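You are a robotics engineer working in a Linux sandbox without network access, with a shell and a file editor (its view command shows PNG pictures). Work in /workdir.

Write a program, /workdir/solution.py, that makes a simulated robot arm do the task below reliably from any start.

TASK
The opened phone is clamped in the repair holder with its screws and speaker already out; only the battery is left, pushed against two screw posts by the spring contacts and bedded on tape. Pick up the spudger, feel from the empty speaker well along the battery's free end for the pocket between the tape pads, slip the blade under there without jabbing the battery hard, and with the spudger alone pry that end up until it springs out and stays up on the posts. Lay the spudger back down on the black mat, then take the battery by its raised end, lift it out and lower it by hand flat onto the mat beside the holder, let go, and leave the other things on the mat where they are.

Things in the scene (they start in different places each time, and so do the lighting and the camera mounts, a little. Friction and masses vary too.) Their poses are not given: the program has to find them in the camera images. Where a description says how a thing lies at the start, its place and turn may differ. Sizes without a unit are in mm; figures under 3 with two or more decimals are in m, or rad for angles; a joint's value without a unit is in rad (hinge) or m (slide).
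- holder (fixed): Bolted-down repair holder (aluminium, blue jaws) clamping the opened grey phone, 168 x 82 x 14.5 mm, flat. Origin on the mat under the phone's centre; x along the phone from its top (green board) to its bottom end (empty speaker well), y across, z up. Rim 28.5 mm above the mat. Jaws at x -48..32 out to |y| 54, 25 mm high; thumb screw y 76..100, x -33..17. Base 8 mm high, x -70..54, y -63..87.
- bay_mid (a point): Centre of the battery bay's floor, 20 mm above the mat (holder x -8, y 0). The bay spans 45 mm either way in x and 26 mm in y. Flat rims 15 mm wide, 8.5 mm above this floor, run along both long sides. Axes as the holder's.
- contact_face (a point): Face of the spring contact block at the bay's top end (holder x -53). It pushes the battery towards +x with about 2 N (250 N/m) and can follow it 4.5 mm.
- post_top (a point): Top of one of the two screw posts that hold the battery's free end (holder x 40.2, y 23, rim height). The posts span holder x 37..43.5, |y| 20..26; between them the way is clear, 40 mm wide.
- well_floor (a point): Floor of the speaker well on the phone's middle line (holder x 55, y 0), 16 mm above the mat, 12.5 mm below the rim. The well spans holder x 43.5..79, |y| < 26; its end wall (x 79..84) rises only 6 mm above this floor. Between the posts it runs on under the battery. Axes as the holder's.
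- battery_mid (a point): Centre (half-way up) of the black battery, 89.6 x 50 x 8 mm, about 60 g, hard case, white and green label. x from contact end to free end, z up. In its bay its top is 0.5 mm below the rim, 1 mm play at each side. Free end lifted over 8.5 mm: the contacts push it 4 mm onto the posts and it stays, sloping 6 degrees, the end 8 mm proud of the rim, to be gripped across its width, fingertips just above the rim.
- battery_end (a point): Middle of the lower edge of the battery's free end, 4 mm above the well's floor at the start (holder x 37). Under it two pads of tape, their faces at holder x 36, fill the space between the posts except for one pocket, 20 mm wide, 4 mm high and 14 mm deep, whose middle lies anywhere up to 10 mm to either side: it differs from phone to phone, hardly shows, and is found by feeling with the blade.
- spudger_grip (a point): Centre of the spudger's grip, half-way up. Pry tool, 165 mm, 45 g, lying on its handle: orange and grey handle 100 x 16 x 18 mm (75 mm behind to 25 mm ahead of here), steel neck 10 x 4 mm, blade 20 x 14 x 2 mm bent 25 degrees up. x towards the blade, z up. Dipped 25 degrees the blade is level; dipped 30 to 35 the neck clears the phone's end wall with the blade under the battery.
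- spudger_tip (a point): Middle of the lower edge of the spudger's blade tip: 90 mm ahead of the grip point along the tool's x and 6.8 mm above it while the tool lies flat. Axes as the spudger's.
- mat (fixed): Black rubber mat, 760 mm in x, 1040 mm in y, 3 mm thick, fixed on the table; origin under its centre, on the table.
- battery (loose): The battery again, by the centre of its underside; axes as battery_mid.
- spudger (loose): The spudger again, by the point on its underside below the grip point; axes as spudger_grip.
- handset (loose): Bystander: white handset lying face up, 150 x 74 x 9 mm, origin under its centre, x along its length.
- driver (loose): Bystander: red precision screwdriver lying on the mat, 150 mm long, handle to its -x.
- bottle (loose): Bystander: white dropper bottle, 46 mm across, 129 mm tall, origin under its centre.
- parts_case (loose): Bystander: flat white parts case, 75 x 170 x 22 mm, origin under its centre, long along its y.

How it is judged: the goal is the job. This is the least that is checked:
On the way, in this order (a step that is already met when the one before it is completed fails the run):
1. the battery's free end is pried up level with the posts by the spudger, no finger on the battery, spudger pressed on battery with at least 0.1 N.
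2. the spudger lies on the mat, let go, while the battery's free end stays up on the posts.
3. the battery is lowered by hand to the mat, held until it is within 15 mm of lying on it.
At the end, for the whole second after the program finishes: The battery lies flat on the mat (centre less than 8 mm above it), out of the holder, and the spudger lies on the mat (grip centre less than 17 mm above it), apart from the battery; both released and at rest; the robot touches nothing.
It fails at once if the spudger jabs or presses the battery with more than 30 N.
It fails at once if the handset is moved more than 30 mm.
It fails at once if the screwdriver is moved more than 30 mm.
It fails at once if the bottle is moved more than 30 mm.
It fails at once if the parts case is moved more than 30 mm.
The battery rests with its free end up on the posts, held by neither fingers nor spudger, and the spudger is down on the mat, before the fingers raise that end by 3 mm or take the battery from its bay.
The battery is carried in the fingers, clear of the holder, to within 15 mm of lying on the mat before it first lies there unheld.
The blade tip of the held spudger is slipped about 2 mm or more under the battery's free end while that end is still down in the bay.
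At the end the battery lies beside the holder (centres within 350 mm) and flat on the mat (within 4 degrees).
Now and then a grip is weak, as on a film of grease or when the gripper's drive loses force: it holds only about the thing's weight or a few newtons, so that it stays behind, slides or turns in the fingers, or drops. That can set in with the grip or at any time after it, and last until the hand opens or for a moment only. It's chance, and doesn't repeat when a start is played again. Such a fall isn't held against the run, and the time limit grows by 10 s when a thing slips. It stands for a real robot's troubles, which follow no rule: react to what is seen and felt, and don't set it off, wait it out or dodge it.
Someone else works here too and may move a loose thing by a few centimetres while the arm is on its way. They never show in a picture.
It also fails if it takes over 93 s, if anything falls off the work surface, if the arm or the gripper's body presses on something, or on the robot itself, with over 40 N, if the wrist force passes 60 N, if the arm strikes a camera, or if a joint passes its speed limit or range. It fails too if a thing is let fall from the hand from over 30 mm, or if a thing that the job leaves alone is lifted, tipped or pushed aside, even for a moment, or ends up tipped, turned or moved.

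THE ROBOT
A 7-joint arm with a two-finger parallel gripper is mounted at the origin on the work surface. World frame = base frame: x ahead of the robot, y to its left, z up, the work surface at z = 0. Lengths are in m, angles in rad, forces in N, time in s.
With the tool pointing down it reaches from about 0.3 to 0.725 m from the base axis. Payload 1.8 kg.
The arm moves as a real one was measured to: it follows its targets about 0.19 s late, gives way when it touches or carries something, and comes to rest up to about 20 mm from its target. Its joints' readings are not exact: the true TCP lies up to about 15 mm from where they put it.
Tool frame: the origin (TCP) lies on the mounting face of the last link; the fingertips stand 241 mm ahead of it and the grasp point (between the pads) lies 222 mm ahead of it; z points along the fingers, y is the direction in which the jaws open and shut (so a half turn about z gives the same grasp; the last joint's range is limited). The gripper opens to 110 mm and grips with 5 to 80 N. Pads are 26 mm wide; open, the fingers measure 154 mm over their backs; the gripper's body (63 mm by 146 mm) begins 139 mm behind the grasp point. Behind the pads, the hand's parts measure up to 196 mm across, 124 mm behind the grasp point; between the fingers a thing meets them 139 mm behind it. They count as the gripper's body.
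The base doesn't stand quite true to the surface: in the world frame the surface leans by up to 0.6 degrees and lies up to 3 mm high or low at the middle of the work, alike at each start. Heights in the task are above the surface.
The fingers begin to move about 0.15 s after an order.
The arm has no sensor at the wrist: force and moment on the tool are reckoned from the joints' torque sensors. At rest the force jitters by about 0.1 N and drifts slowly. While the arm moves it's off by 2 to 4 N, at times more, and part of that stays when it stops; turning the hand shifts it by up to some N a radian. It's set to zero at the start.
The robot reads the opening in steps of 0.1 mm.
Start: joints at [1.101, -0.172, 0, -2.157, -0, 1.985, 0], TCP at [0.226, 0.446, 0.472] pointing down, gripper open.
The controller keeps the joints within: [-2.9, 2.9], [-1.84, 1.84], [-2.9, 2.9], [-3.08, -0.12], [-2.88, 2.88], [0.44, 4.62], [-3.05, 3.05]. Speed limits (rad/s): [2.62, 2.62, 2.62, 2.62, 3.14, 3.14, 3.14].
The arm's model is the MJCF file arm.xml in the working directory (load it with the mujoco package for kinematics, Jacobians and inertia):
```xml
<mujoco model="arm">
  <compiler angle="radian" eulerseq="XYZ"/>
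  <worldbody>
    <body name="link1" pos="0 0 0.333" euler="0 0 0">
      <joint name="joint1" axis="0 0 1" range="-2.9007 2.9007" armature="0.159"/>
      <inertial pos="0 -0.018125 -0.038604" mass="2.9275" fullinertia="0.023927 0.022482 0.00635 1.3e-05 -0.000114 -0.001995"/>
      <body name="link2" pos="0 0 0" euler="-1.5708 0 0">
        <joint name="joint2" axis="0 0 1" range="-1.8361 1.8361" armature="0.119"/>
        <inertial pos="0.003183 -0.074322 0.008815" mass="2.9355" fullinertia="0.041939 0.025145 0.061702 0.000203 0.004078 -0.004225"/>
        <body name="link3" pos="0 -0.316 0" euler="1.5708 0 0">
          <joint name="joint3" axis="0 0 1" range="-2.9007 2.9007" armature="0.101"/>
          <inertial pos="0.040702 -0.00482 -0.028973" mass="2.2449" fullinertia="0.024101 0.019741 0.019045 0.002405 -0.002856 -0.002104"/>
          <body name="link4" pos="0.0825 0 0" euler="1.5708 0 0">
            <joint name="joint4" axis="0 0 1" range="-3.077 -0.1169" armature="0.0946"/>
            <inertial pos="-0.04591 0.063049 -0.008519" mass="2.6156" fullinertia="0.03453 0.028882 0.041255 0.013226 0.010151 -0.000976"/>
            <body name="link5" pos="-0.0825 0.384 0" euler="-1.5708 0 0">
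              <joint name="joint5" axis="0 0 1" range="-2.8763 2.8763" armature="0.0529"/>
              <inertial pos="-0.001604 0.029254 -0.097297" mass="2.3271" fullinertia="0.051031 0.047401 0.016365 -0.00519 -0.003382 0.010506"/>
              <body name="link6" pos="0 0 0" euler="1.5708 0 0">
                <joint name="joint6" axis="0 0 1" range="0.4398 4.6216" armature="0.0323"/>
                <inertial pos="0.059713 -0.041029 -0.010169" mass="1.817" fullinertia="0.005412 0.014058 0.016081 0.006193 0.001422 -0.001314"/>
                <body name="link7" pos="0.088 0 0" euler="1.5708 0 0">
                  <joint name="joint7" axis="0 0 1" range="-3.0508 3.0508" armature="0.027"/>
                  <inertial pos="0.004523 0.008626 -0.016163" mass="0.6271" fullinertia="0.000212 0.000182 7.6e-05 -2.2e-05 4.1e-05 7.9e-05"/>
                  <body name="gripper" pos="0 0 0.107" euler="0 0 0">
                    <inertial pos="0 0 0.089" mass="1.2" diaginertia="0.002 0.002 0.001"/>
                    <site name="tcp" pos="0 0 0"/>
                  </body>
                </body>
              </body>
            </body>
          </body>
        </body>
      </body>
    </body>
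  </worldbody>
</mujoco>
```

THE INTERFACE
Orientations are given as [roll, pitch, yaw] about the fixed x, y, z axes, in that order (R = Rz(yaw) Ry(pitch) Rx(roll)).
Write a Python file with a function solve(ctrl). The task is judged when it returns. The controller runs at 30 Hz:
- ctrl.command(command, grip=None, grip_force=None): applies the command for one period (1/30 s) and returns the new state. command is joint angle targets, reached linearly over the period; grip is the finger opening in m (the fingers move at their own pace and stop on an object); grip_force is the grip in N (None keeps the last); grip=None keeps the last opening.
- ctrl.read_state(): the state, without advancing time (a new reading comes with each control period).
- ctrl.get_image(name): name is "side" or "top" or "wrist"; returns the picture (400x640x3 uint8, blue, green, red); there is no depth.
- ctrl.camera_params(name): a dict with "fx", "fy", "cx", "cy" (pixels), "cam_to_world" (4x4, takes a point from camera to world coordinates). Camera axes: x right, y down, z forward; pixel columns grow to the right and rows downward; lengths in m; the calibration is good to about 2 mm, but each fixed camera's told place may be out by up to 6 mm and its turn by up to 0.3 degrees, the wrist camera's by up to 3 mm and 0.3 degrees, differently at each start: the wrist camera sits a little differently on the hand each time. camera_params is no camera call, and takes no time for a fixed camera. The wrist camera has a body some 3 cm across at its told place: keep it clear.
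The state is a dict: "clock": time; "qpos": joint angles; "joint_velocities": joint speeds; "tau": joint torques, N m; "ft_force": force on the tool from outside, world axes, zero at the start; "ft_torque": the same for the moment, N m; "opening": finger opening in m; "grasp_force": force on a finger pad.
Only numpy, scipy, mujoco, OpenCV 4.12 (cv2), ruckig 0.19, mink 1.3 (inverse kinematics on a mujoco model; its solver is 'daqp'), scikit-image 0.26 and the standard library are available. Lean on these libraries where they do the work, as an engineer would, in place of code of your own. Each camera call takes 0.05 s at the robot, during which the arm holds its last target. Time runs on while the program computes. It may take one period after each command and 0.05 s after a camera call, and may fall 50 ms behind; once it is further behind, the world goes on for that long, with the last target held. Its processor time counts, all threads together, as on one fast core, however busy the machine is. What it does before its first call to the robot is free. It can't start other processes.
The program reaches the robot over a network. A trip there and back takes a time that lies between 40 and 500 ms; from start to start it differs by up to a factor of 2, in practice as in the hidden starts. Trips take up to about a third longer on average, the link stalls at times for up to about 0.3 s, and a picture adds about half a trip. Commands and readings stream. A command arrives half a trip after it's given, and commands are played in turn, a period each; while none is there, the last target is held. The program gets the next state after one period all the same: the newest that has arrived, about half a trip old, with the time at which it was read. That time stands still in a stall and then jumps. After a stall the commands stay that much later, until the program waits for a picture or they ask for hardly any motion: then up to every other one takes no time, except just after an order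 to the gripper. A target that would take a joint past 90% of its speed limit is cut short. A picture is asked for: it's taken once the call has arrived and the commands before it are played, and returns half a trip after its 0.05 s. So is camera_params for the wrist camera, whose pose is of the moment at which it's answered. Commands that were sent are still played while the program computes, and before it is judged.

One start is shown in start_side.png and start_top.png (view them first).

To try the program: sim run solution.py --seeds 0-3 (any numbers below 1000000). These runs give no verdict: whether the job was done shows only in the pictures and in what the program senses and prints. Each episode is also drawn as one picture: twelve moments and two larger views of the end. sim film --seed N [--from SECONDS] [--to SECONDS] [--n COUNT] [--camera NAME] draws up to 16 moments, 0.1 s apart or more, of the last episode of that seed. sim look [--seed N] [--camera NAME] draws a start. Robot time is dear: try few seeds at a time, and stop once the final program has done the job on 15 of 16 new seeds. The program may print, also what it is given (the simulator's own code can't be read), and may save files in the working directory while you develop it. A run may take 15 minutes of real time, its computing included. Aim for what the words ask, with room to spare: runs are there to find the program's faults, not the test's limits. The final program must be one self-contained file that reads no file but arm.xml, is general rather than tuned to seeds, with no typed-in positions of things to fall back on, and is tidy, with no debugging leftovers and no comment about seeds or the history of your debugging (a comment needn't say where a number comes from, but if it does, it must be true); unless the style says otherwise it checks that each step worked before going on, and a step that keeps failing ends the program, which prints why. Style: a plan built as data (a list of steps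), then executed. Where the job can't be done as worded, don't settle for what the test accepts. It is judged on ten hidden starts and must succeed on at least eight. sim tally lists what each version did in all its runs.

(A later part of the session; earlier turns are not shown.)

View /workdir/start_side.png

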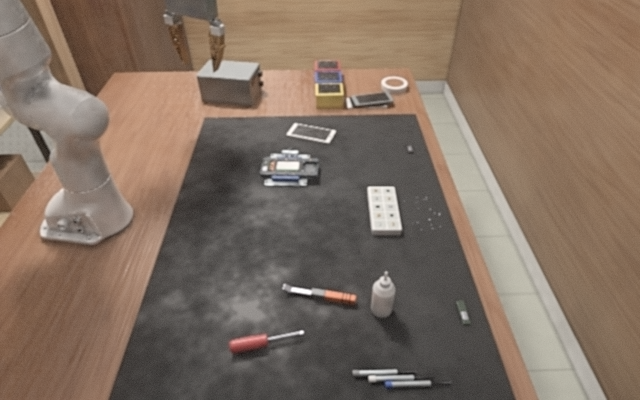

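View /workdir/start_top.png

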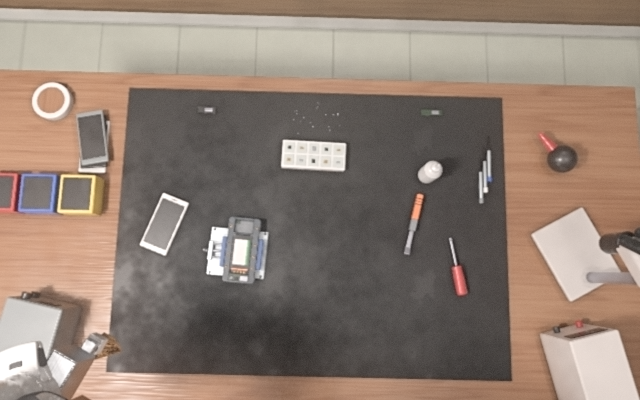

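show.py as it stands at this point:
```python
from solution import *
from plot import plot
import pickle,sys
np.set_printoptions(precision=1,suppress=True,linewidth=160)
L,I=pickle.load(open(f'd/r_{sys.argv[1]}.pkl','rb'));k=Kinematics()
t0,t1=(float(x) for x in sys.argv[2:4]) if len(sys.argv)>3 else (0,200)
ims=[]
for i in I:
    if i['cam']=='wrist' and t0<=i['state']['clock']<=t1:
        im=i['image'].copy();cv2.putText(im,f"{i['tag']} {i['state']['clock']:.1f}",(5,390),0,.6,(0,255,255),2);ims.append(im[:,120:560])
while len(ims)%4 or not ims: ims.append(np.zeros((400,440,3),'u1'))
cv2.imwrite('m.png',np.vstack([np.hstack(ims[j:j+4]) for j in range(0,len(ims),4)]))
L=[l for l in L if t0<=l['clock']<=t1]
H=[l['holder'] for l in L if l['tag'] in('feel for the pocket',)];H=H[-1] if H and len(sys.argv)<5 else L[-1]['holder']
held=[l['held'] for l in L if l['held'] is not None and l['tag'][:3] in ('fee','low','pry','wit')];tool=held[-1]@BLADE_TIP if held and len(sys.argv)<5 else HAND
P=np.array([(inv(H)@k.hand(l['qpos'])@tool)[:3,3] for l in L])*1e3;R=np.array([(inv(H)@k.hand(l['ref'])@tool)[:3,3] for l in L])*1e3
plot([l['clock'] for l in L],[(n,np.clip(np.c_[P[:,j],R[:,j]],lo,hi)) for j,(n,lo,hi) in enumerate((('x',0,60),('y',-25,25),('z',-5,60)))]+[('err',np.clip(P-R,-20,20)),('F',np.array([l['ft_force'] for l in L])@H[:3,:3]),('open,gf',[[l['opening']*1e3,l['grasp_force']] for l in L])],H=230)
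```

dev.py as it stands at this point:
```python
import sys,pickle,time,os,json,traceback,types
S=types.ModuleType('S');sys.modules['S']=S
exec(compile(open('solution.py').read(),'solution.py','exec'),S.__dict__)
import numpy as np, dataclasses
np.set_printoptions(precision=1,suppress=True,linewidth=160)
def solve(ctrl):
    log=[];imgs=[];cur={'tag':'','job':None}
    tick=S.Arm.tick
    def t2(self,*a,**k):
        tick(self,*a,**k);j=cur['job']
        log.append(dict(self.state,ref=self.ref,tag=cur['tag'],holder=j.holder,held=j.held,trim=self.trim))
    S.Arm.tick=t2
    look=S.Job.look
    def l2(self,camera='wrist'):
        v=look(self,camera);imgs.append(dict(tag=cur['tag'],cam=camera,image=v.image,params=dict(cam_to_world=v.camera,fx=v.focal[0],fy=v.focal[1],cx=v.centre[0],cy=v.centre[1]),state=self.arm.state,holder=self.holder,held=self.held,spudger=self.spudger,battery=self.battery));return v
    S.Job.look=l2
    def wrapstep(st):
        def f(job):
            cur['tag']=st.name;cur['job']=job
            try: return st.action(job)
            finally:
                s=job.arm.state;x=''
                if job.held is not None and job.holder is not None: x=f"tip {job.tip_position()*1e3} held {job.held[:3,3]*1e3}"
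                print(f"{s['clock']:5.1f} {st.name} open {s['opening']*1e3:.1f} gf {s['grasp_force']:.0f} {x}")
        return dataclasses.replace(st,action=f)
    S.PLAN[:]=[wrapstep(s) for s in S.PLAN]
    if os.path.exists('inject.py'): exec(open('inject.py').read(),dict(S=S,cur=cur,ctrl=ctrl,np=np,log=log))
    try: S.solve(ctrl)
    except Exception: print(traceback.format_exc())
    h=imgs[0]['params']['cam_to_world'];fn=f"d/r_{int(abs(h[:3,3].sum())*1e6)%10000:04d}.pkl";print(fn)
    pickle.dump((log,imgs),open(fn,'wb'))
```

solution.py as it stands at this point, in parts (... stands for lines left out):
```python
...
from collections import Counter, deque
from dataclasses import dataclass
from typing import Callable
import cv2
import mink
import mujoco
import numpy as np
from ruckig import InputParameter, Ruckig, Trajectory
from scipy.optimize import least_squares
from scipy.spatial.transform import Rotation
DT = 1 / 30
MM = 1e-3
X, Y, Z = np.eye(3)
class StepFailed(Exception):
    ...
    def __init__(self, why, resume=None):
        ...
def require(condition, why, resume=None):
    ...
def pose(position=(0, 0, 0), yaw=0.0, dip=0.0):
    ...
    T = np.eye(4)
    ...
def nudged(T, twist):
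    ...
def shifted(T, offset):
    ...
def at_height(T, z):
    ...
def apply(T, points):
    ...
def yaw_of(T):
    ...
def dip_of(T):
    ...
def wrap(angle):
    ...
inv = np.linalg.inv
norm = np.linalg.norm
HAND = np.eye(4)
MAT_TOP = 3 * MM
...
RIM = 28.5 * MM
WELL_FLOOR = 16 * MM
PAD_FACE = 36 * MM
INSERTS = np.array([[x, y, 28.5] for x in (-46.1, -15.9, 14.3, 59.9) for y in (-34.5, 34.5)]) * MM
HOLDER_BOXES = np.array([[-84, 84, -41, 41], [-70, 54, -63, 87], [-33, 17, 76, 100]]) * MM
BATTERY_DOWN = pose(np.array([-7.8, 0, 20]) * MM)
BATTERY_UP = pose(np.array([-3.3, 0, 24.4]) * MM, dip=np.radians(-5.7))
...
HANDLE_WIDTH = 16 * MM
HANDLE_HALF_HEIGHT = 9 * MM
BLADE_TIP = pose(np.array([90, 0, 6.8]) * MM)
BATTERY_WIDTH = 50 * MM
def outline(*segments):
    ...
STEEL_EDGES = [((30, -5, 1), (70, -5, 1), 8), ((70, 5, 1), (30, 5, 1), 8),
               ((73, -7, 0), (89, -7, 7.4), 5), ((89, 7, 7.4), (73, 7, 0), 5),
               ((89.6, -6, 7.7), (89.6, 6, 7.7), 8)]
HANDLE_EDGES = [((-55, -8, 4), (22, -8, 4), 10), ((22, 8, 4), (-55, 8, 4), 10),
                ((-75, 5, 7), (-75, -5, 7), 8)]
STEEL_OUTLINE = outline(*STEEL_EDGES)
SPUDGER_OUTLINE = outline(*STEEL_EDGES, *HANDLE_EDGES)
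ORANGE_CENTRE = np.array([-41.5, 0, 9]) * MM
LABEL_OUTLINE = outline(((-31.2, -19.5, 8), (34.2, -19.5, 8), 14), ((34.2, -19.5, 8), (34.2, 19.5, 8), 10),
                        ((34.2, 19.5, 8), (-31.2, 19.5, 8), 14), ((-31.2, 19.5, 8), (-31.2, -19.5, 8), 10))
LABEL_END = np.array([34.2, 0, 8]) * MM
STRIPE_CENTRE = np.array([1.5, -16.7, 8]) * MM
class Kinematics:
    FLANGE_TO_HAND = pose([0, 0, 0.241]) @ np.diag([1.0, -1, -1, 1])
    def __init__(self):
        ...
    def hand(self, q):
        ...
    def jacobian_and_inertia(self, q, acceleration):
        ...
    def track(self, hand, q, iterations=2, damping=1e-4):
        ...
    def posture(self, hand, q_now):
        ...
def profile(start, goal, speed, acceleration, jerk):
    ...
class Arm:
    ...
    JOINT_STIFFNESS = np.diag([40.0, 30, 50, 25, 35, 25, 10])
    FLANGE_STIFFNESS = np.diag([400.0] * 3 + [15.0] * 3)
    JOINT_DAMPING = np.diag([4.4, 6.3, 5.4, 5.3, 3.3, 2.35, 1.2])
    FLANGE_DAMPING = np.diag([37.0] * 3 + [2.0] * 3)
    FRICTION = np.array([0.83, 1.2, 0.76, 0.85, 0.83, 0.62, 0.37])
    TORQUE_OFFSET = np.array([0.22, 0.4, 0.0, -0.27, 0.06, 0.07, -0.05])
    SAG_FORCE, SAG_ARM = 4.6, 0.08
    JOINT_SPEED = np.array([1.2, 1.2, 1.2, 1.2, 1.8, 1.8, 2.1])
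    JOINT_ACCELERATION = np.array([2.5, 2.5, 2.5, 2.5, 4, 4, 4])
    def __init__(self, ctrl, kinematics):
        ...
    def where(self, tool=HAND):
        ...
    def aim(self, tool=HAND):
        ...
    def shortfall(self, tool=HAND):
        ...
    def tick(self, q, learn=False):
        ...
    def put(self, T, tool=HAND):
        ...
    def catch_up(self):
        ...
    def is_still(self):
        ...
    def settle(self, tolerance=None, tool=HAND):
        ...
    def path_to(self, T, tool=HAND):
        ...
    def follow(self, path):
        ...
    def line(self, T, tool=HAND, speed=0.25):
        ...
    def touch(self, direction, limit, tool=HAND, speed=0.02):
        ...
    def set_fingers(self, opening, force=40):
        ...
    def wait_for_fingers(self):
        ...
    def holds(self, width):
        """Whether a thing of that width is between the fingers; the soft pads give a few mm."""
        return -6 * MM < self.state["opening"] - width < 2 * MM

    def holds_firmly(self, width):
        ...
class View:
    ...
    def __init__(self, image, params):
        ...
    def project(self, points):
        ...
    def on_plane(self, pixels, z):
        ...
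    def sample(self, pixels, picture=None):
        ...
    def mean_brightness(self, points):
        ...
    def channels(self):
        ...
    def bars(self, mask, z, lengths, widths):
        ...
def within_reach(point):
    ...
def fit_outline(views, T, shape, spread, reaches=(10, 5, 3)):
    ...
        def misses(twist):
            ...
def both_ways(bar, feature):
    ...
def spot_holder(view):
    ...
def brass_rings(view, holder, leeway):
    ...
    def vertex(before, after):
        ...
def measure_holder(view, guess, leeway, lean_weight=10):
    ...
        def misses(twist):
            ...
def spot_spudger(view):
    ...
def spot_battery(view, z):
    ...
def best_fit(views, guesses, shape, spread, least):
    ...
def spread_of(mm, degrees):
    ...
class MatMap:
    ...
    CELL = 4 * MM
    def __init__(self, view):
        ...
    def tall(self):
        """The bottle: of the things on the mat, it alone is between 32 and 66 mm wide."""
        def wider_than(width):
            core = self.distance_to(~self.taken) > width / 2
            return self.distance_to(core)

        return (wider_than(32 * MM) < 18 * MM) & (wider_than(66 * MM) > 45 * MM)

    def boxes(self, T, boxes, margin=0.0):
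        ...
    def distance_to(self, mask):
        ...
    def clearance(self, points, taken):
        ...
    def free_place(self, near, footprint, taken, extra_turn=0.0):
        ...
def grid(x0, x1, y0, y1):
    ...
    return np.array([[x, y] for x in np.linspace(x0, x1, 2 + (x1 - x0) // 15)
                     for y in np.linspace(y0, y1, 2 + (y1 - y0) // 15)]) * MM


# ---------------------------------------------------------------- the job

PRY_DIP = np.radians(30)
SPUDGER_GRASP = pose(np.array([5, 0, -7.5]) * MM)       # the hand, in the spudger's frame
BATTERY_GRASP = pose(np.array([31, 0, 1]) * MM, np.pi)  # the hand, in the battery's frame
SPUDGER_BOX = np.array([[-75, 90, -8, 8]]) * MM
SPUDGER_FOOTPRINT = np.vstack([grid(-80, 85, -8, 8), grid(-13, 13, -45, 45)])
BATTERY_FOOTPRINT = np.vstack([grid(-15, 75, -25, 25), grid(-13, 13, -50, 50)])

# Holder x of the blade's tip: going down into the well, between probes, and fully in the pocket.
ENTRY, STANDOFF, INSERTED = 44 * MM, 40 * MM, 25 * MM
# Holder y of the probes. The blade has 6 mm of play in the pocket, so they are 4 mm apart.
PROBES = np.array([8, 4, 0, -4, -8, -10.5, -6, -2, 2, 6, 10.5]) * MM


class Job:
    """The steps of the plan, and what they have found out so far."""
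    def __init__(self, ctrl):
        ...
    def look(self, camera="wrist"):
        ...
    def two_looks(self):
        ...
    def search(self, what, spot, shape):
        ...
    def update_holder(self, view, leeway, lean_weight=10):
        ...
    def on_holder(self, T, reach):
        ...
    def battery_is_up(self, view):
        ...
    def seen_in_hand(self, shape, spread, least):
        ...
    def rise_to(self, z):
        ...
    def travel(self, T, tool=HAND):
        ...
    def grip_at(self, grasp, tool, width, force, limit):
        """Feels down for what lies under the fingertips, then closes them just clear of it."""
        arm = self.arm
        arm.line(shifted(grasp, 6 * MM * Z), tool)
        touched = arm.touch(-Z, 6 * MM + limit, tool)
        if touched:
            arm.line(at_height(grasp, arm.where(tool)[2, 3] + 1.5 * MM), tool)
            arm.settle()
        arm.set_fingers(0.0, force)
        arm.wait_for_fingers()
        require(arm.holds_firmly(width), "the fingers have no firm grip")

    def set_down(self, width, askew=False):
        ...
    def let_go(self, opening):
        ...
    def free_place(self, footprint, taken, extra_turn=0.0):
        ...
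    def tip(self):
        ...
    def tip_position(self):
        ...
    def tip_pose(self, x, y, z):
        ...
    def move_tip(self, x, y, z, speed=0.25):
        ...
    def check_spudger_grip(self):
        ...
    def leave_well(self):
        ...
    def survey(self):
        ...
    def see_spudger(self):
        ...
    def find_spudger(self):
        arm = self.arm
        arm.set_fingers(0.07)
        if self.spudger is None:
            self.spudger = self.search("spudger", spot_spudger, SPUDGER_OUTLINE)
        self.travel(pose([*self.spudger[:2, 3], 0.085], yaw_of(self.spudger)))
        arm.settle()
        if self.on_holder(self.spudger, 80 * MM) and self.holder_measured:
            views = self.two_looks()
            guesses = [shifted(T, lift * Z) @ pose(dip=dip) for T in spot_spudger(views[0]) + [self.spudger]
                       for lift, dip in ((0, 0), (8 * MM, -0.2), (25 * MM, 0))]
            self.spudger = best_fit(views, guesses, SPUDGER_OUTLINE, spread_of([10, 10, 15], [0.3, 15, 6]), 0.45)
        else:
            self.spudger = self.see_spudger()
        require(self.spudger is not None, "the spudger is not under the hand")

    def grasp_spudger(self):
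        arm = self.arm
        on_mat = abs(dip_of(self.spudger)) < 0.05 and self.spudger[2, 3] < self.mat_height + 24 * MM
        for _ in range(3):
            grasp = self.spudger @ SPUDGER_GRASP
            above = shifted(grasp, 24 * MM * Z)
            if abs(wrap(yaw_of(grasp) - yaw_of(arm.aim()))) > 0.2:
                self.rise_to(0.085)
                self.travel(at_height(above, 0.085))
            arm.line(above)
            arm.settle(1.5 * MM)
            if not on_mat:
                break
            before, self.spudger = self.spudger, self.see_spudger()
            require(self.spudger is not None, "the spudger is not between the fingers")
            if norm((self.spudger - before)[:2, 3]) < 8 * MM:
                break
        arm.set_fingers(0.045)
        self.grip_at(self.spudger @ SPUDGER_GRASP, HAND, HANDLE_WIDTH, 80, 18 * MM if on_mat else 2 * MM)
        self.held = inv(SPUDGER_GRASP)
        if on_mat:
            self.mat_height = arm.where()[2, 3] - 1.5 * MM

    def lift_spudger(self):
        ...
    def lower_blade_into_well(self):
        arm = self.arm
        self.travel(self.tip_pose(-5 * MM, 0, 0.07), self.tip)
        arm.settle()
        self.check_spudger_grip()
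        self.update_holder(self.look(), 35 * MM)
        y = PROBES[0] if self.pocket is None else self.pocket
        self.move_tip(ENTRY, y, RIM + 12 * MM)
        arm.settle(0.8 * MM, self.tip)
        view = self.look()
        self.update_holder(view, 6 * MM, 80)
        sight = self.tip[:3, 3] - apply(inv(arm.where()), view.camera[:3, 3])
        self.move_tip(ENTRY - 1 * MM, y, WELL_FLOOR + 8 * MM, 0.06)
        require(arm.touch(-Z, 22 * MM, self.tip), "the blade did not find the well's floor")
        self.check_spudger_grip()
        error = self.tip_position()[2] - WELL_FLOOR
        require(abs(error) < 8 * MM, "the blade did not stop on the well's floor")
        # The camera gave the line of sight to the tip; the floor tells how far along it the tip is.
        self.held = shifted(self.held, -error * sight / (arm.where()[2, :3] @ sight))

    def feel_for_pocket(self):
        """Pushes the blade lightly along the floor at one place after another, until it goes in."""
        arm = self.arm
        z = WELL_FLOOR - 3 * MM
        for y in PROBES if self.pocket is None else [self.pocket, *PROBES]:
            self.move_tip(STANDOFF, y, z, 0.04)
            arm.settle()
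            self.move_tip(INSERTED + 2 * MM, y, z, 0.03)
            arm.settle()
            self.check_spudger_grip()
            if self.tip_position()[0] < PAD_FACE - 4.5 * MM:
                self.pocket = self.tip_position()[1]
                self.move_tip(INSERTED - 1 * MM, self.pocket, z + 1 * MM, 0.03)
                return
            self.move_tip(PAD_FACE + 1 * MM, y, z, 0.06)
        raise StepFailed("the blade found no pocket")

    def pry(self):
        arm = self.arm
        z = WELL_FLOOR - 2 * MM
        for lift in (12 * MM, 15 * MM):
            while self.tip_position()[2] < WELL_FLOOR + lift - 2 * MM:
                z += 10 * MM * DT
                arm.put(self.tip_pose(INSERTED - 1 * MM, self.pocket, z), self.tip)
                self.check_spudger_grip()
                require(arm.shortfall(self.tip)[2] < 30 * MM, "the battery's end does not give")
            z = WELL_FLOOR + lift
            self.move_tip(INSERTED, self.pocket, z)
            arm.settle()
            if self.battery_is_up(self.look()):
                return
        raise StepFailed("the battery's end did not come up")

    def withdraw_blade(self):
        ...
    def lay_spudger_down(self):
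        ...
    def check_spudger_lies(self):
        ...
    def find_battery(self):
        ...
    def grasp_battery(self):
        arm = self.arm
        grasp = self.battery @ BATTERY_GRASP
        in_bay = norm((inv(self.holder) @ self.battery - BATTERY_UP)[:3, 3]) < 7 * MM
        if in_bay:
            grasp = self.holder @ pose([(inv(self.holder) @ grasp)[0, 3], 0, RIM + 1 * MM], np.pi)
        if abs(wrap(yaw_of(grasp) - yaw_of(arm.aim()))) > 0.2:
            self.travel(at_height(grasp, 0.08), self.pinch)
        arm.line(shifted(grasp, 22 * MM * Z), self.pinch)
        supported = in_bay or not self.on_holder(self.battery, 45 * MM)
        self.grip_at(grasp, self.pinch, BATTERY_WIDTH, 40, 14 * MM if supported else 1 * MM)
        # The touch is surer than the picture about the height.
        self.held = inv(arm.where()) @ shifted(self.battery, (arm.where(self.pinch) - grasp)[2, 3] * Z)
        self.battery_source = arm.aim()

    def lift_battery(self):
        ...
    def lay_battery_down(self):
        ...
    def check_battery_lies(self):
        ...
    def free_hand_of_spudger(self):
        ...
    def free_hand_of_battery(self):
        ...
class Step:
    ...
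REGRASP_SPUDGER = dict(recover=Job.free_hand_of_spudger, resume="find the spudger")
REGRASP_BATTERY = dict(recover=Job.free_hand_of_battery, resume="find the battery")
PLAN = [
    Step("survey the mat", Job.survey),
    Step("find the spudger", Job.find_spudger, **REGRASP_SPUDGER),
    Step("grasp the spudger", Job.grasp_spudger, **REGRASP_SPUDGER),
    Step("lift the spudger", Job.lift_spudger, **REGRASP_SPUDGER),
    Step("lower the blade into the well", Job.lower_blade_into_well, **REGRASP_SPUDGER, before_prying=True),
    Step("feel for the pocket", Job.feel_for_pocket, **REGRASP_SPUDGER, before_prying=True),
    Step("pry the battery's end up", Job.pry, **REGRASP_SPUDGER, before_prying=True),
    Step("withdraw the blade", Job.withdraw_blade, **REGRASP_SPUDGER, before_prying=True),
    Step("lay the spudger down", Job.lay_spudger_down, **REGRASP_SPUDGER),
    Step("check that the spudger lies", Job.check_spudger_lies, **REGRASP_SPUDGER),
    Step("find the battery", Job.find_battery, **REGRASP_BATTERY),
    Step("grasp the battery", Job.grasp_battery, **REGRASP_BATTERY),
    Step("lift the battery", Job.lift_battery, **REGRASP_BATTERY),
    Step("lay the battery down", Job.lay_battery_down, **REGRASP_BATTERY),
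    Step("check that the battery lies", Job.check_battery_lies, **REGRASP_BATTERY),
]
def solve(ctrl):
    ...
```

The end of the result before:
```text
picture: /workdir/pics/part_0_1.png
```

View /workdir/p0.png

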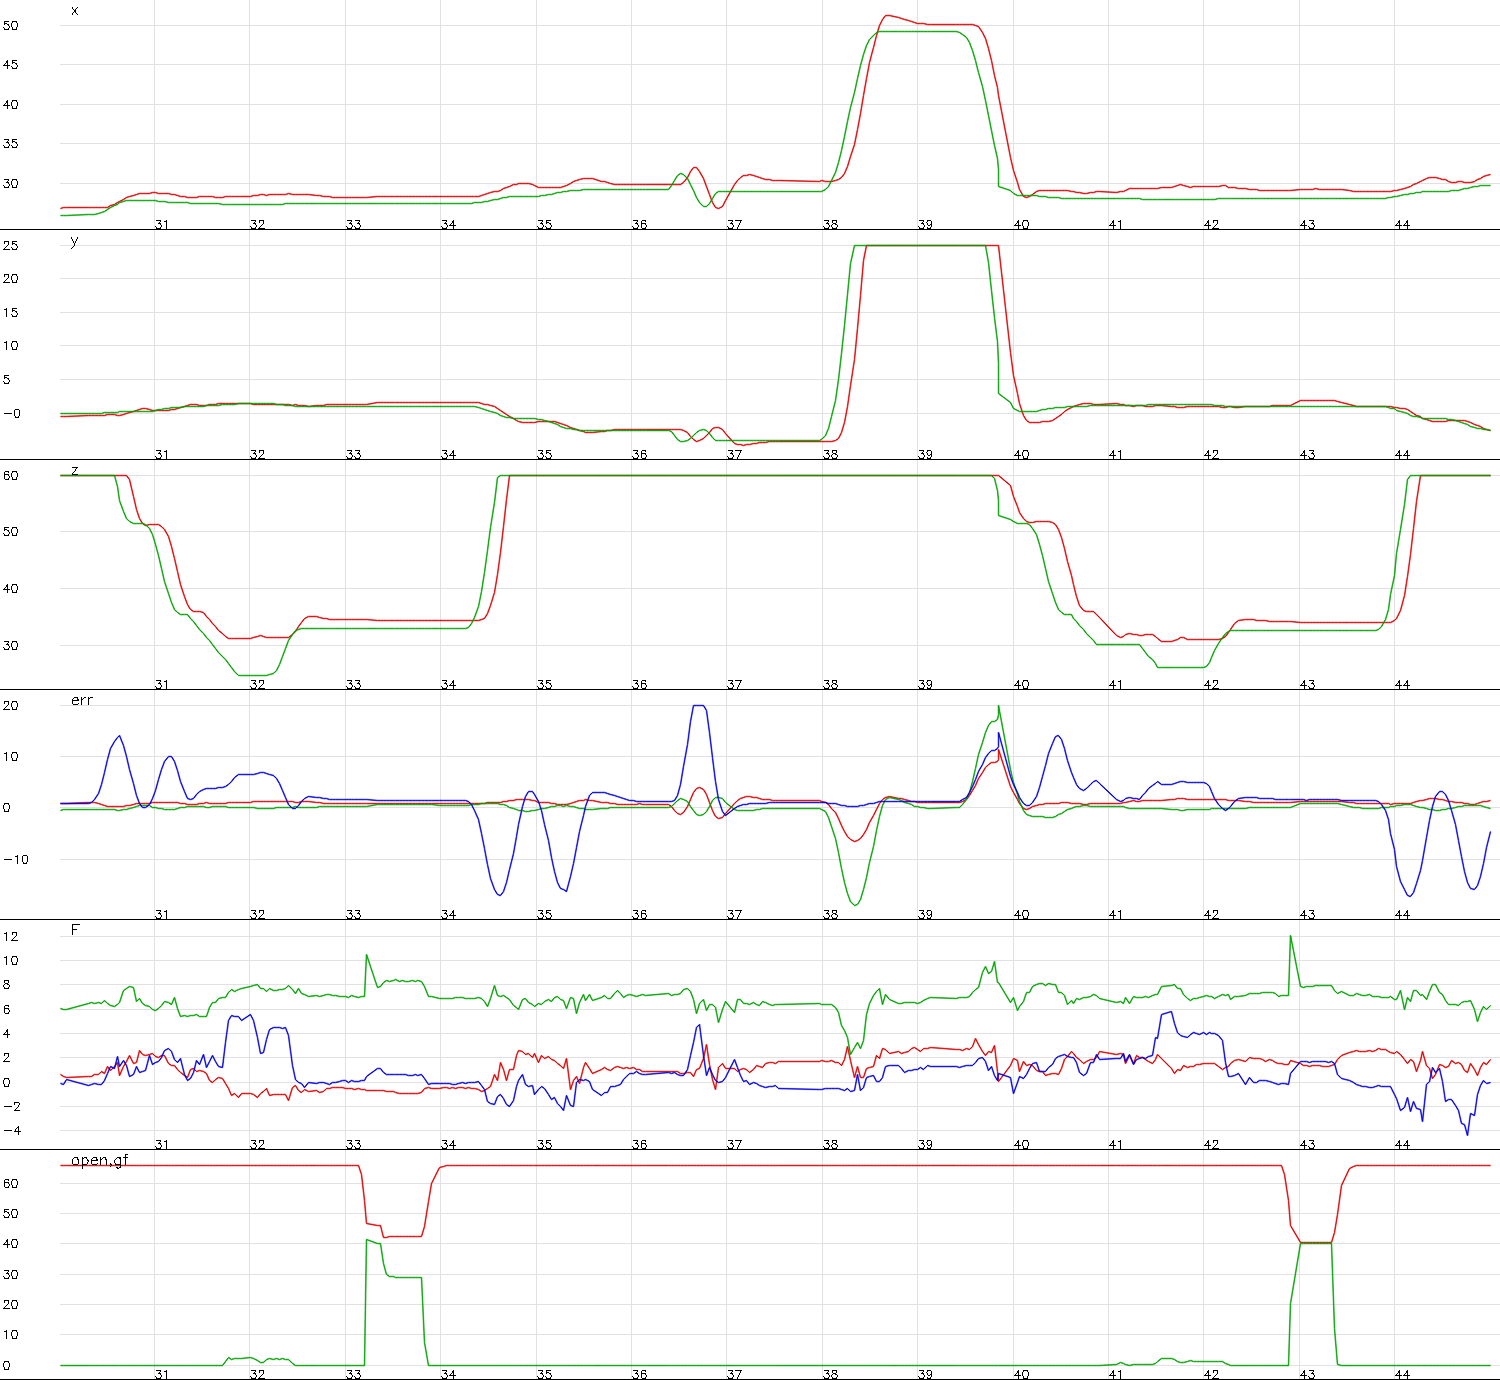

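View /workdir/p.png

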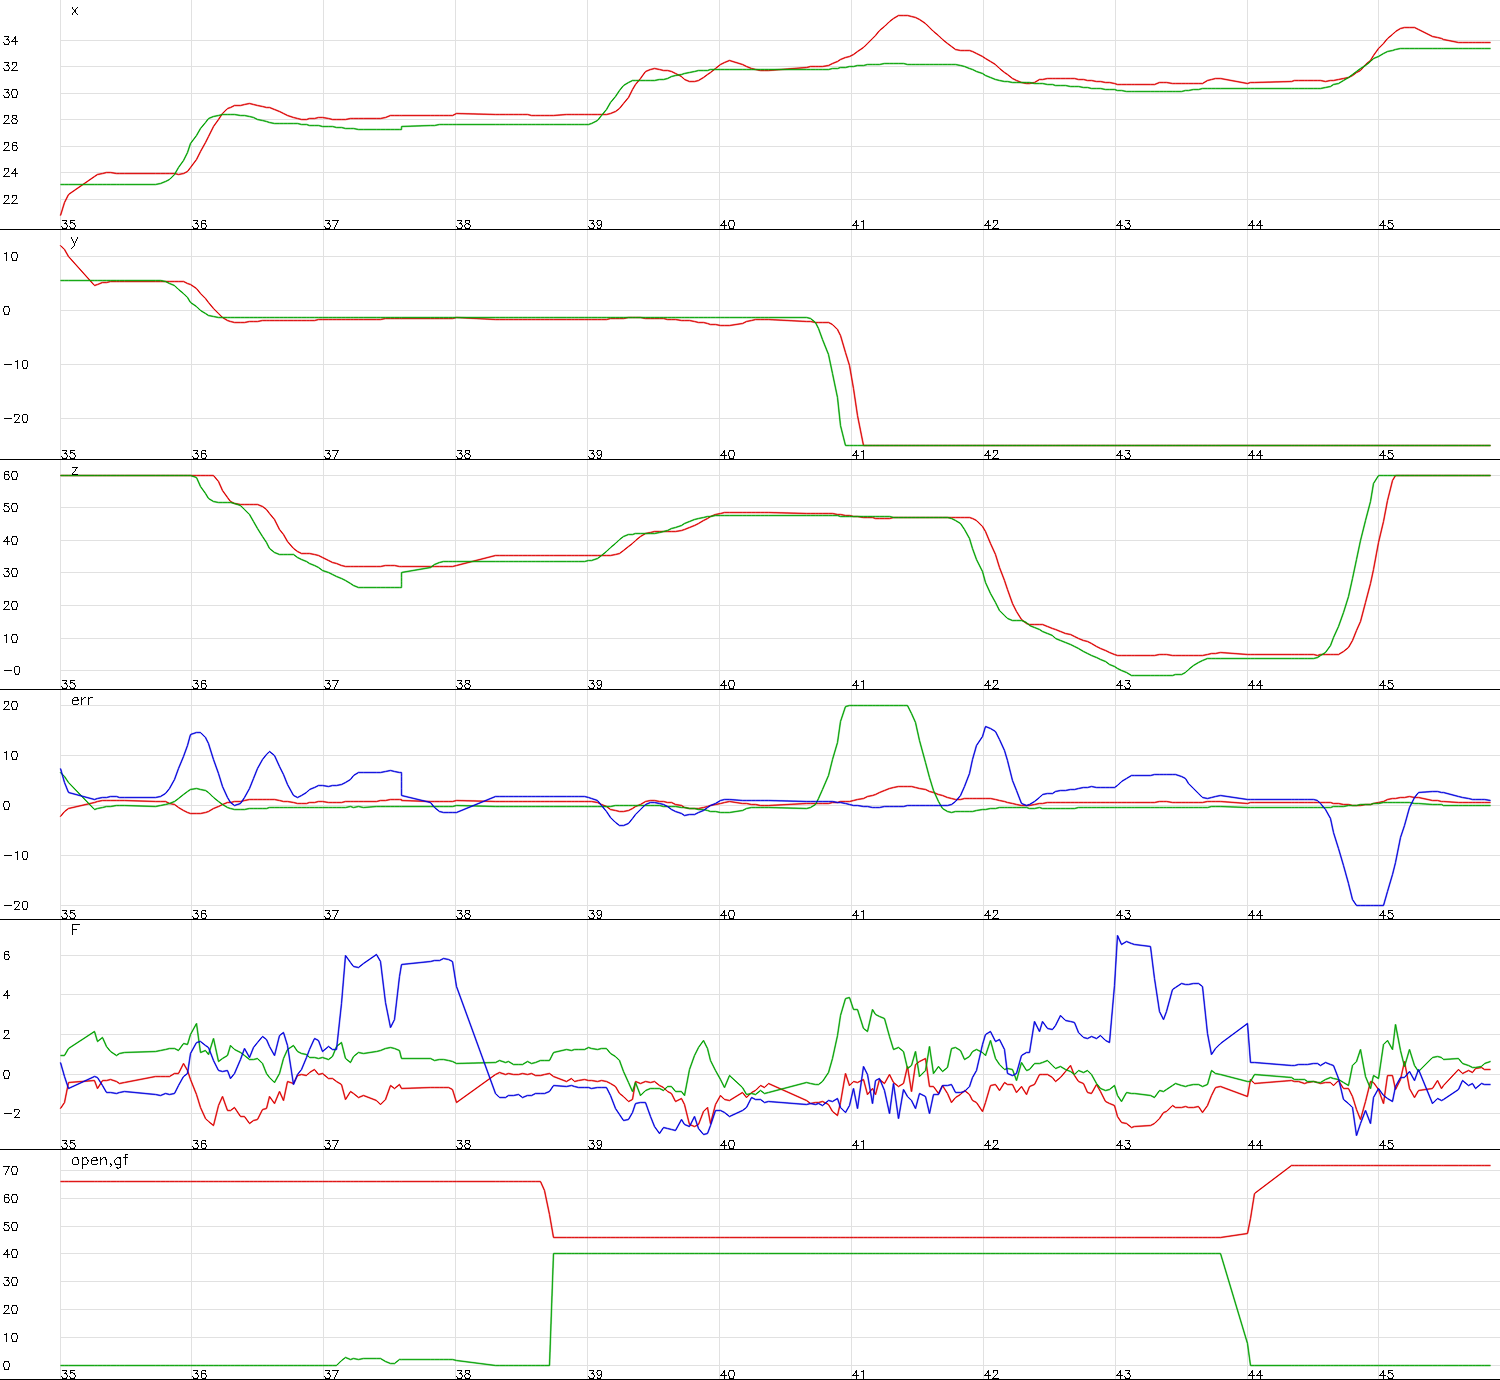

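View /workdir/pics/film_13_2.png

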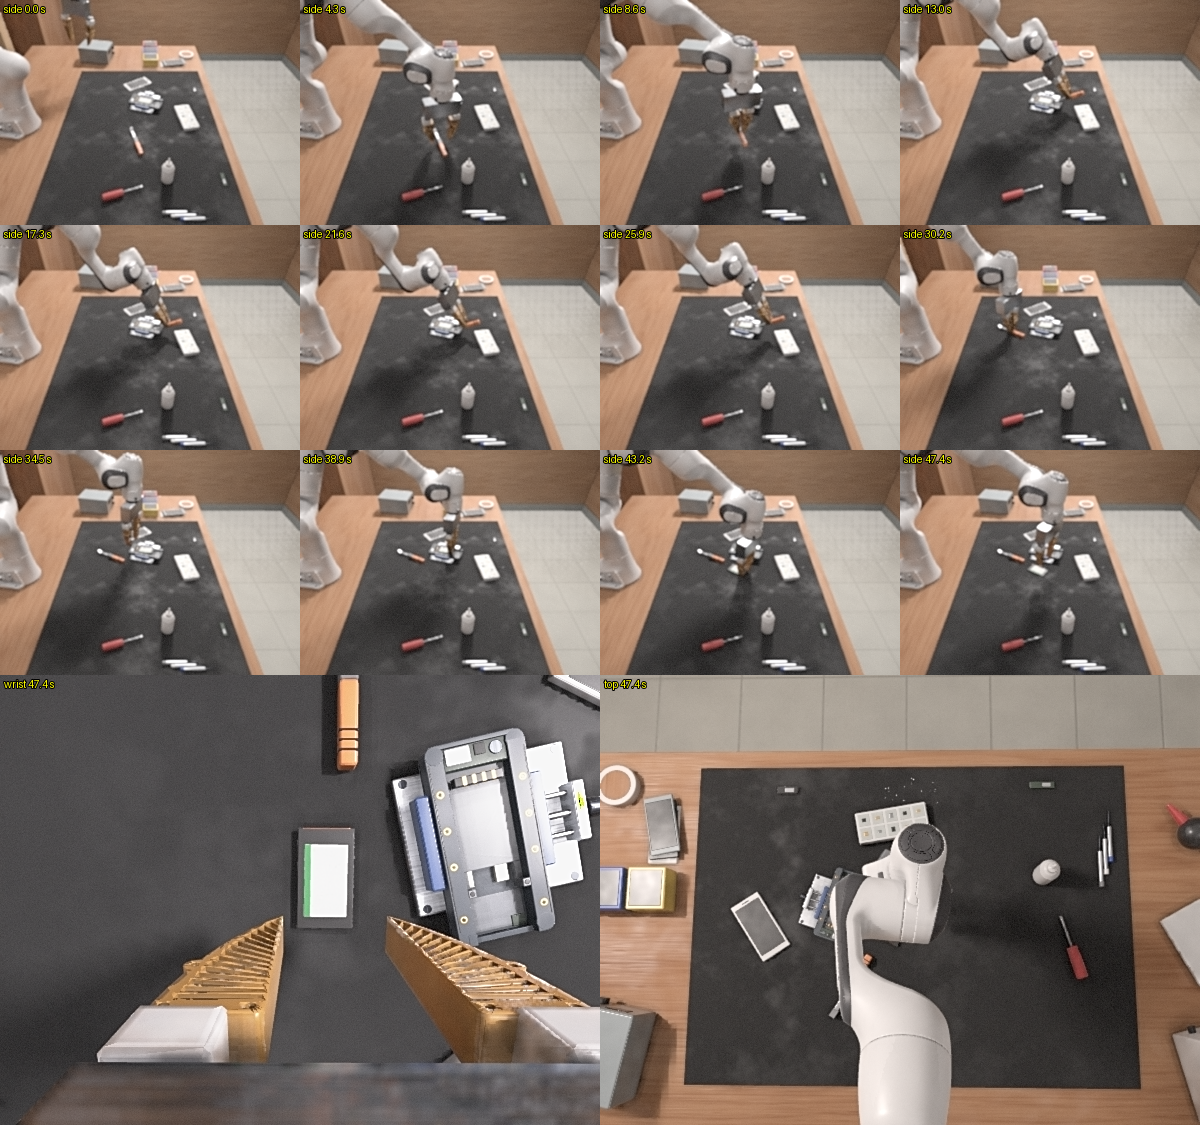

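```bash
cd /workdir; python show.py 1367 12 27
```

View /workdir/p.png

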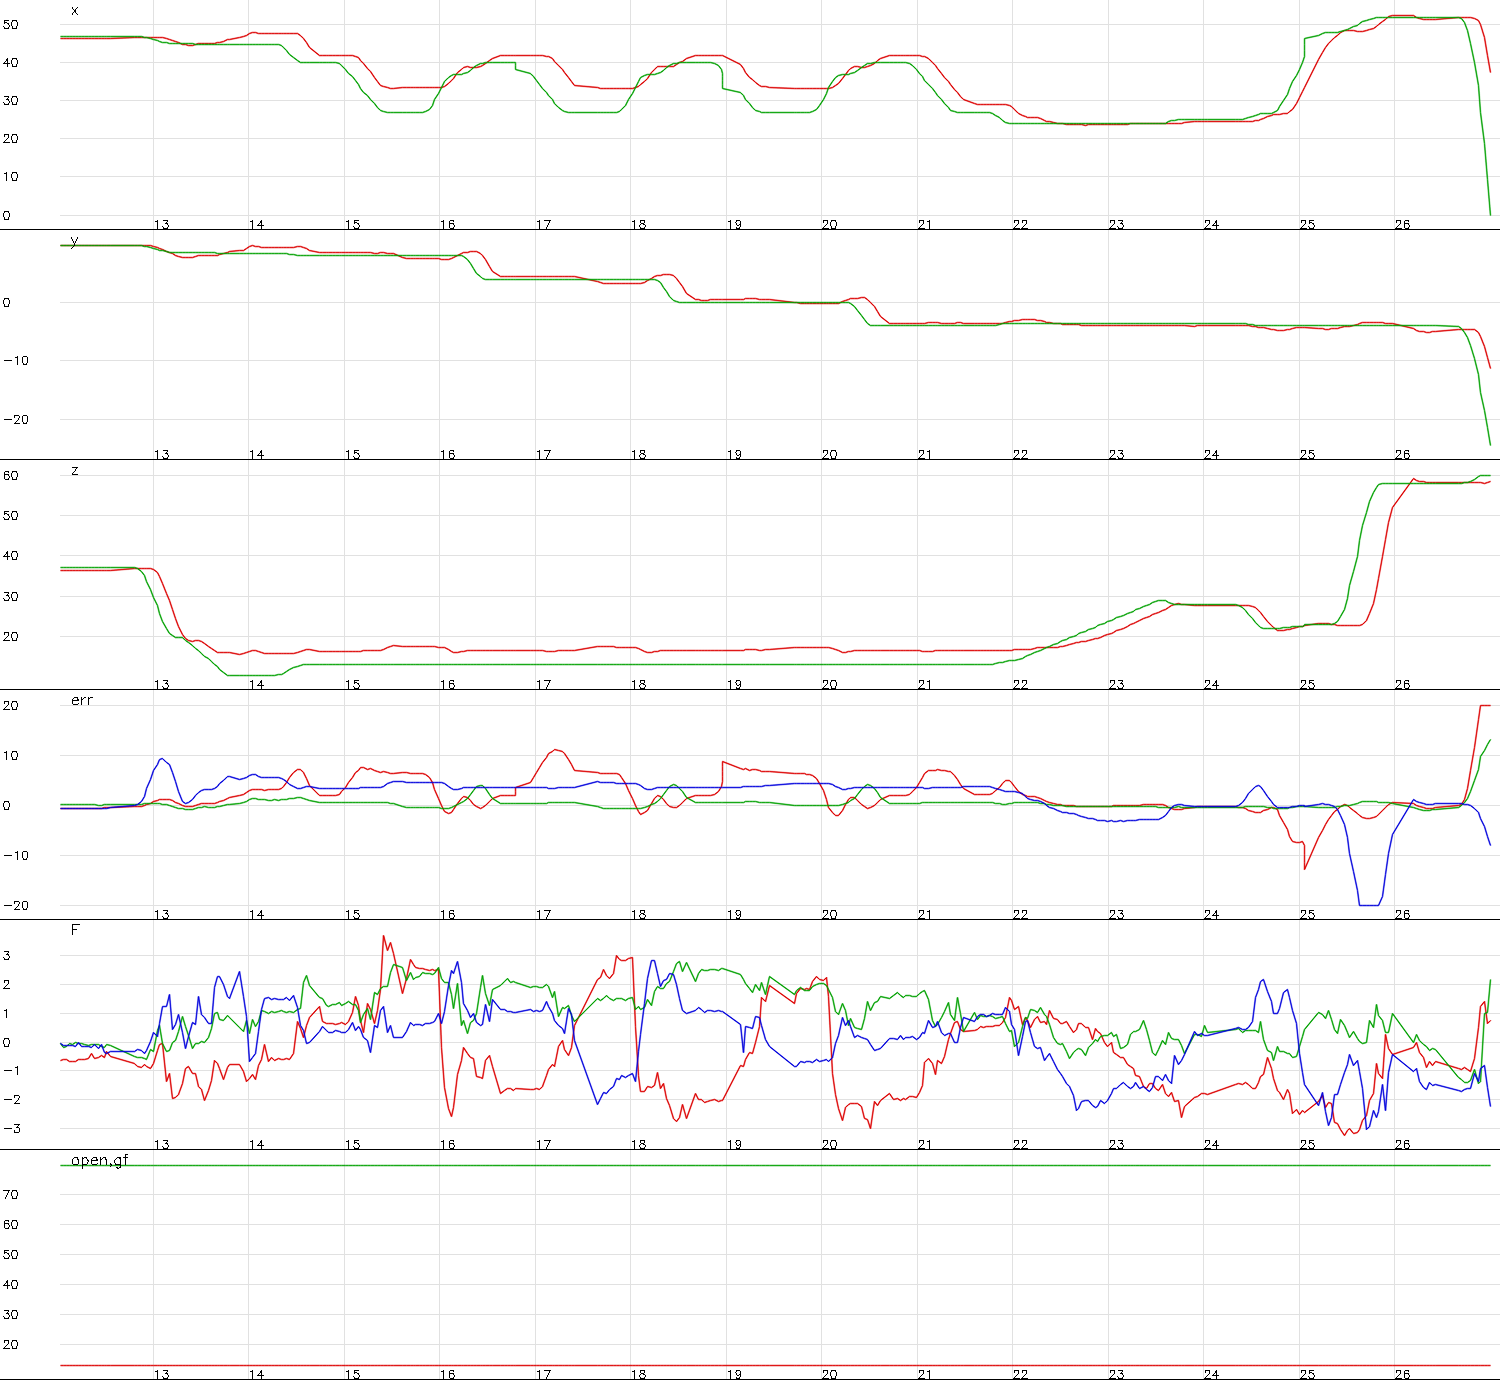

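```bash
cd /workdir; cat > ed.py <<'E'
s=open('solution.py').read()
def rep(a,b):
    global s
    assert s.count(a)==1,(s.count(a),a);s=s.replace(a,b)
def between(a,b,new):
    global s
    i=s.index(a);j=s.index(b,i) if b else len(s);s=s[:i]+new+s[j:]
def save(): open('solution.py','w').write(s)
E
python - <<'E'
exec(open('ed.py').read())
rep('''            arm.line(at_height(grasp, arm.where(tool)[2, 3] + 1.5 * MM), tool)
            arm.settle()
''','''            arm.line(at_height(grasp, arm.where(tool)[2, 3] + FINGER_CLEARANCE), tool)
        arm.settle(0.6 * MM, tool)
''')
rep('''        touched = arm.touch(-Z, 6 * MM + limit, tool)
        if touched:''','''        if arm.touch(-Z, 6 * MM + limit, tool):''')
rep("SPUDGER_GRASP = pose(np.array([5, 0, -7.5]) * MM) ","FINGER_CLEARANCE = 0.8 * MM\nSPUDGER_GRASP = pose(np.array([5, 0, -8.2]) * MM) ")
rep("arm.where()[2, 3] - 1.5 * MM","arm.where()[2, 3] - FINGER_CLEARANCE")
rep("BATTERY_WIDTH, 40, 14","BATTERY_WIDTH, 30, 14")
rep("-6 * MM < self.state","-8 * MM < self.state")
rep("44 * MM, 40 * MM, 25 * MM","42.5 * MM, 39 * MM, 24 * MM")
rep("ENTRY - 1 * MM","ENTRY")
between("        z = WELL_FLOOR - 3 * MM","        raise StepFailed(\"the blade found no pocket",'''        z = WELL_FLOOR - 3.5 * MM
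        for y in PROBES if self.pocket is None else [self.pocket, *PROBES]:
            self.move_tip(STANDOFF, y, z, 0.04)
            self.move_tip(INSERTED, y, z, 0.03)
            arm.settle()
            self.check_spudger_grip()
            if self.tip_position()[0] < (PAD_FACE + INSERTED) / 2:
                self.pocket = self.tip_position()[1]
                return
            self.move_tip(PAD_FACE, y, z, 0.06)
''')
rep('''        z = WELL_FLOOR - 2 * MM
        for lift''','''        z = WELL_FLOOR - 1 * MM
        self.move_tip(INSERTED, self.pocket, z)
        for lift''')
rep("self.tip_pose(INSERTED - 1 * MM, self.pocket, z)","self.tip_pose(INSERTED, self.pocket, z)")
rep('''            self.move_tip(INSERTED, self.pocket, z)
            arm.settle()''','''            self.move_tip(INSERTED + 1 * MM, self.pocket, z)
            arm.settle()''')
rep("        on_mat = abs(dip_of(self.spudger)) < 0.05 and self.spudger[2, 3] < self.mat_height + 24 * MM\n",
"""        flat = abs(dip_of(self.spudger)) < 0.05 and self.spudger[2, 3] < self.mat_height + 24 * MM
        on_mat = flat or not self.on_holder(self.spudger, 80 * MM)
""")
rep("arm.set_fingers(0.07)","arm.set_fingers(0.055)")
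rep("arm.set_fingers(0.045)","arm.set_fingers(0.036)")
rep('"""The bottle: of the things on the mat, it alone is between 32 and 66 mm wide."""','"""Whatever may be the bottle: the patches between 32 and 66 mm wide."""')
rep('''        def wider_than(width):
            core = self.distance_to(~self.taken) > width / 2
            return self.distance_to(core)

        return (wider_than(32 * MM) < 18 * MM) & (wider_than(66 * MM) > 45 * MM)''','''        depth = self.distance_to(~self.taken)
        return (self.distance_to(depth > 16 * MM) < 18 * MM) & (self.distance_to(depth > 33 * MM) > 45 * MM)''')
save()
E
python - <<'E'
s=open('dev.py').read()
s=s.replace("    def wrapstep","""    st0=S.Arm.settle
    def s2(self,*a,**k):
        st0(self,*a,**k)
        if cur['tag'].startswith('feel'): print('      probe',cur['job'].tip_position()*1e3)
    S.Arm.settle=s2
    bf=S.best_fit
    def b2(views,guesses,shape,spread,least):
        fits=[S.fit_outline(views,T,shape,spread) for T in guesses];T,sh=max(fits,key=lambda f:f[1],default=(None,0))
        if sh<least+.15: print(f'      fit {cur["tag"]} share {sh:.2f}/{least}')
        return T if sh>=least else None
    S.best_fit=b2
    def wrapstep""")
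open('dev.py','w').write(s)
E
sim run dev.py --seeds 5-8
```

```text
seed 5: ran (42.48 s, 0.23 s of it while the program computed)
  peaks (forces smoothed over 0.04 s; joint_speed as a share of its limit): {'wrist_N': 17.16, 'joint_speed': 0.63}
  printed:
      0.0 survey the mat open 110.5 gf 0 
      2.3 find the spudger open 55.0 gf 0 
      6.9 grasp the spudger open 13.2 gf 80 tip [  4.2 378.6  18.8] held [-5.   0.   8.2]
      8.2 lift the spudger open 13.2 gf 80 tip [  1.9 380.1  86.3] held [-5.8 -1.6  8.2]
     13.7 lower the blade into the well open 13.2 gf 80 tip [47.3  7.3 16. ] held [-5.6 -1.9  5.2]
          probe [26.4  7.2 16.2]
     14.9 feel for the pocket open 13.2 gf 80 tip [26.4  7.2 16.2] held [-5.6 -1.9  5.2]
     17.2 pry the battery's end up open 13.2 gf 80 tip [24.2  7.1 27.3] held [-5.6 -1.9  5.2]
     19.9 withdraw the blade open 13.2 gf 80 tip [52.1  6.9 58.1] held [-5.6 -1.9  5.2]
     27.5 lay the spudger down open 38.0 gf 0 
     27.9 check that the spudger lies open 38.0 gf 0 
     30.0 find the battery open 66.0 gf 0 
     33.6 grasp the battery open 47.2 gf 30 tip [85.7 -0.1 43.8] held [31.2 -0.6 -5.1]
     35.0 lift the battery open 47.2 gf 30 tip [90.5 -1.7 50.7] held [31.2 -0.6 -5.1]
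     40.4 lay the battery down open 72.1 gf 0 
     41.0 check that the battery lies open 72.1 gf 0 
    Done: the battery and the spudger lie on the mat.
    d/r_5133.pkl
seed 6: ran (46.76 s, 0.28 s of it while the program computed)
  peaks (forces smoothed over 0.04 s; joint_speed as a share of its limit): {'wrist_N': 10.1, 'joint_speed': 0.64}
  printed:
      0.0 survey the mat open 110.5 gf 0 
      2.4 find the spudger open 55.0 gf 0 
      6.9 grasp the spudger open 13.2 gf 80 tip [ 195.  -485.1   21.3] held [-5.   0.   8.2]
      8.2 lift the spudger open 13.2 gf 80 tip [ 191.  -484.5   87. ] held [-6.3 -2.5  8.3]
     15.4 lower the blade into the well open 13.2 gf 80 tip [42.3  7.9 16. ] held [-6.5 -2.  11.6]
          probe [34.5  8.7 17.7]
          probe [26.9  4.8 17.1]
     18.5 feel for the pocket open 13.2 gf 80 tip [26.9  4.8 17.1] held [-6.5 -2.  11.6]
     21.1 pry the battery's end up open 13.2 gf 80 tip [24.7  4.4 27.5] held [-6.5 -2.  11.6]
     23.4 withdraw the blade open 13.2 gf 80 tip [51.6  4.  58.3] held [-6.5 -2.  11.6]
     30.8 lay the spudger down open 38.0 gf 0 
     31.5 check that the spudger lies open 38.0 gf 0 
     34.3 find the battery open 66.0 gf 0 
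     38.4 grasp the battery open 47.1 gf 30 tip [85.6 -0.  41.5] held [31.2 -1.2 -5. ]
     39.7 lift the battery open 47.1 gf 30 tip [90.3 -1.1 46.2] held [31.2 -1.2 -5. ]
     44.7 lay the battery down open 72.1 gf 0 
     45.2 check that the battery lies open 72.1 gf 0 
    Done: the battery and the spudger lie on the mat.
    d/r_8747.pkl
seed 7: ran (43.91 s, 0.23 s of it while the program computed)
  peaks (forces smoothed over 0.04 s; joint_speed as a share of its limit): {'wrist_N': 18.29, 'joint_speed': 0.8}
  printed:
      0.0 survey the mat open 110.5 gf 0 
      2.3 find the spudger open 55.0 gf 0 
      7.0 grasp the spudger open 13.2 gf 80 tip [-198.9  317.7   17. ] held [-5.   0.   8.2]
      8.1 lift the spudger open 13.2 gf 80 tip [-198.8  318.3   88.2] held [-5.8 -0.   8.3]
     14.2 lower the blade into the well open 13.2 gf 80 tip [46.1  8.  16. ] held [-5.7 -0.1  7.1]
          probe [34.2  7.4 18.1]
          probe [27.4  2.7 16.6]
     17.3 feel for the pocket open 13.2 gf 80 tip [27.4  2.7 16.6] held [-5.7 -0.1  7.1]
     19.4 pry the battery's end up open 13.2 gf 80 tip [24.7  2.5 27.9] held [-5.7 -0.1  7.1]
     21.6 withdraw the blade open 13.2 gf 80 tip [51.5  2.5 58.4] held [-5.7 -0.1  7.1]
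     27.8 lay the spudger down open 38.0 gf 0 
     28.3 check that the spudger lies open 38.0 gf 0 
     30.4 find the battery open 66.0 gf 0 
     34.7 grasp the battery open 47.2 gf 30 tip [85.6 -0.1 42. ] held [31.   1.2 -5.1]
     36.1 lift the battery open 47.2 gf 30 tip [89.9 -1.7 47.9] held [31.   1.2 -5.1]
     41.0 lay the battery down open 72.1 gf 0 
     42.3 check that the battery lies open 72.1 gf 0 
    Done: the battery and the spudger lie on the mat.
    d/r_3331.pkl
seed 8: ran (77.36 s, 0.33 s of it while the program computed)
  peaks (forces smoothed over 0.04 s; joint_speed as a share of its limit): {'wrist_N': 7.55, 'joint_speed': 0.53}; upsets: ['spudger was moved 16 mm at 1.4 s']
  printed:
      0.0 survey the mat open 110.5 gf 0 
      2.6 find the spudger open 55.0 gf 0 
      7.5 grasp the spudger open 15.9 gf 1 
    7.5 s, grasp the spudger: the fingers have no firm grip
      9.6 find the spudger open 55.0 gf 0 
     14.5 grasp the spudger open 10.9 gf 80 tip [ -56.2 -152.    16.8] held [-5.   0.   8.2]
     15.7 lift the spudger open 10.9 gf 80 tip [ -56.8 -150.6   87.2] held [-3.9 -0.3  8.2]
     22.1 lower the blade into the well open 10.9 gf 80 tip [44.8  8.5 16.1] held [-4.3  0.2 13.3]
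          probe [30.7  9.2 20.3]
          probe [28.5  5.2 19. ]
     25.1 feel for the pocket open 10.9 gf 80 tip [28.5  5.2 19. ] held [-4.3  0.2 13.3]
     28.6 pry the battery's end up open 10.9 gf 80 tip [23.3  5.2 29.7] held [-4.3  0.2 13.3]
    28.6 s, pry the battery's end up: the battery's end did not come up
     37.0 find the spudger open 55.0 gf 0 
     42.3 grasp the spudger open 10.9 gf 80 tip [-215.6  135.3   22. ] held [-5.   0.   8.2]
     43.4 lift the spudger open 10.9 gf 80 tip [-214.3  134.8   95.2] held [-4.3  0.1  8.2]
     49.0 lower the blade into the well open 10.9 gf 80 tip [45.8  5.7 16. ] held [-4.3  0.   7.8]
          probe [26.9  5.6 16.9]
     50.2 feel for the pocket open 10.9 gf 80 tip [26.9  5.6 16.9] held [-4.3  0.   7.8]
     53.2 pry the battery's end up open 10.9 gf 80 tip [24.1  5.6 30.5] held [-4.3  0.   7.8]
     55.8 withdraw the blade open 10.9 gf 80 tip [51.8  5.5 58. ] held [-4.3  0.   7.8]
     61.9 lay the spudger down open 38.0 gf 0 
     62.5 check that the spudger lies open 38.0 gf 0 
     64.8 find the battery open 66.0 gf 0 
     69.3 grasp the battery open 44.8 gf 30 tip [85.6 -0.  41.9] held [31.   0.7 -5.1]
     70.6 lift the battery open 44.8 gf 30 tip [90.1 -1.  47.2] held [31.   0.7 -5.1]
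     75.4 lay the battery down open 72.1 gf 0 
     75.8 check that the battery lies open 72.1 gf 0 
    Done: the battery and the spudger lie on the mat.
    d/r_8541.pkl
seed 5 drawn, picture: /workdir/pics/film_17_5.png
seed 6 drawn, picture: /workdir/pics/film_17_6.png
seed 7 drawn, picture: /workdir/pics/film_17_7.png
seed 8 drawn, picture: /workdir/pics/film_17_8.png
4 run
```

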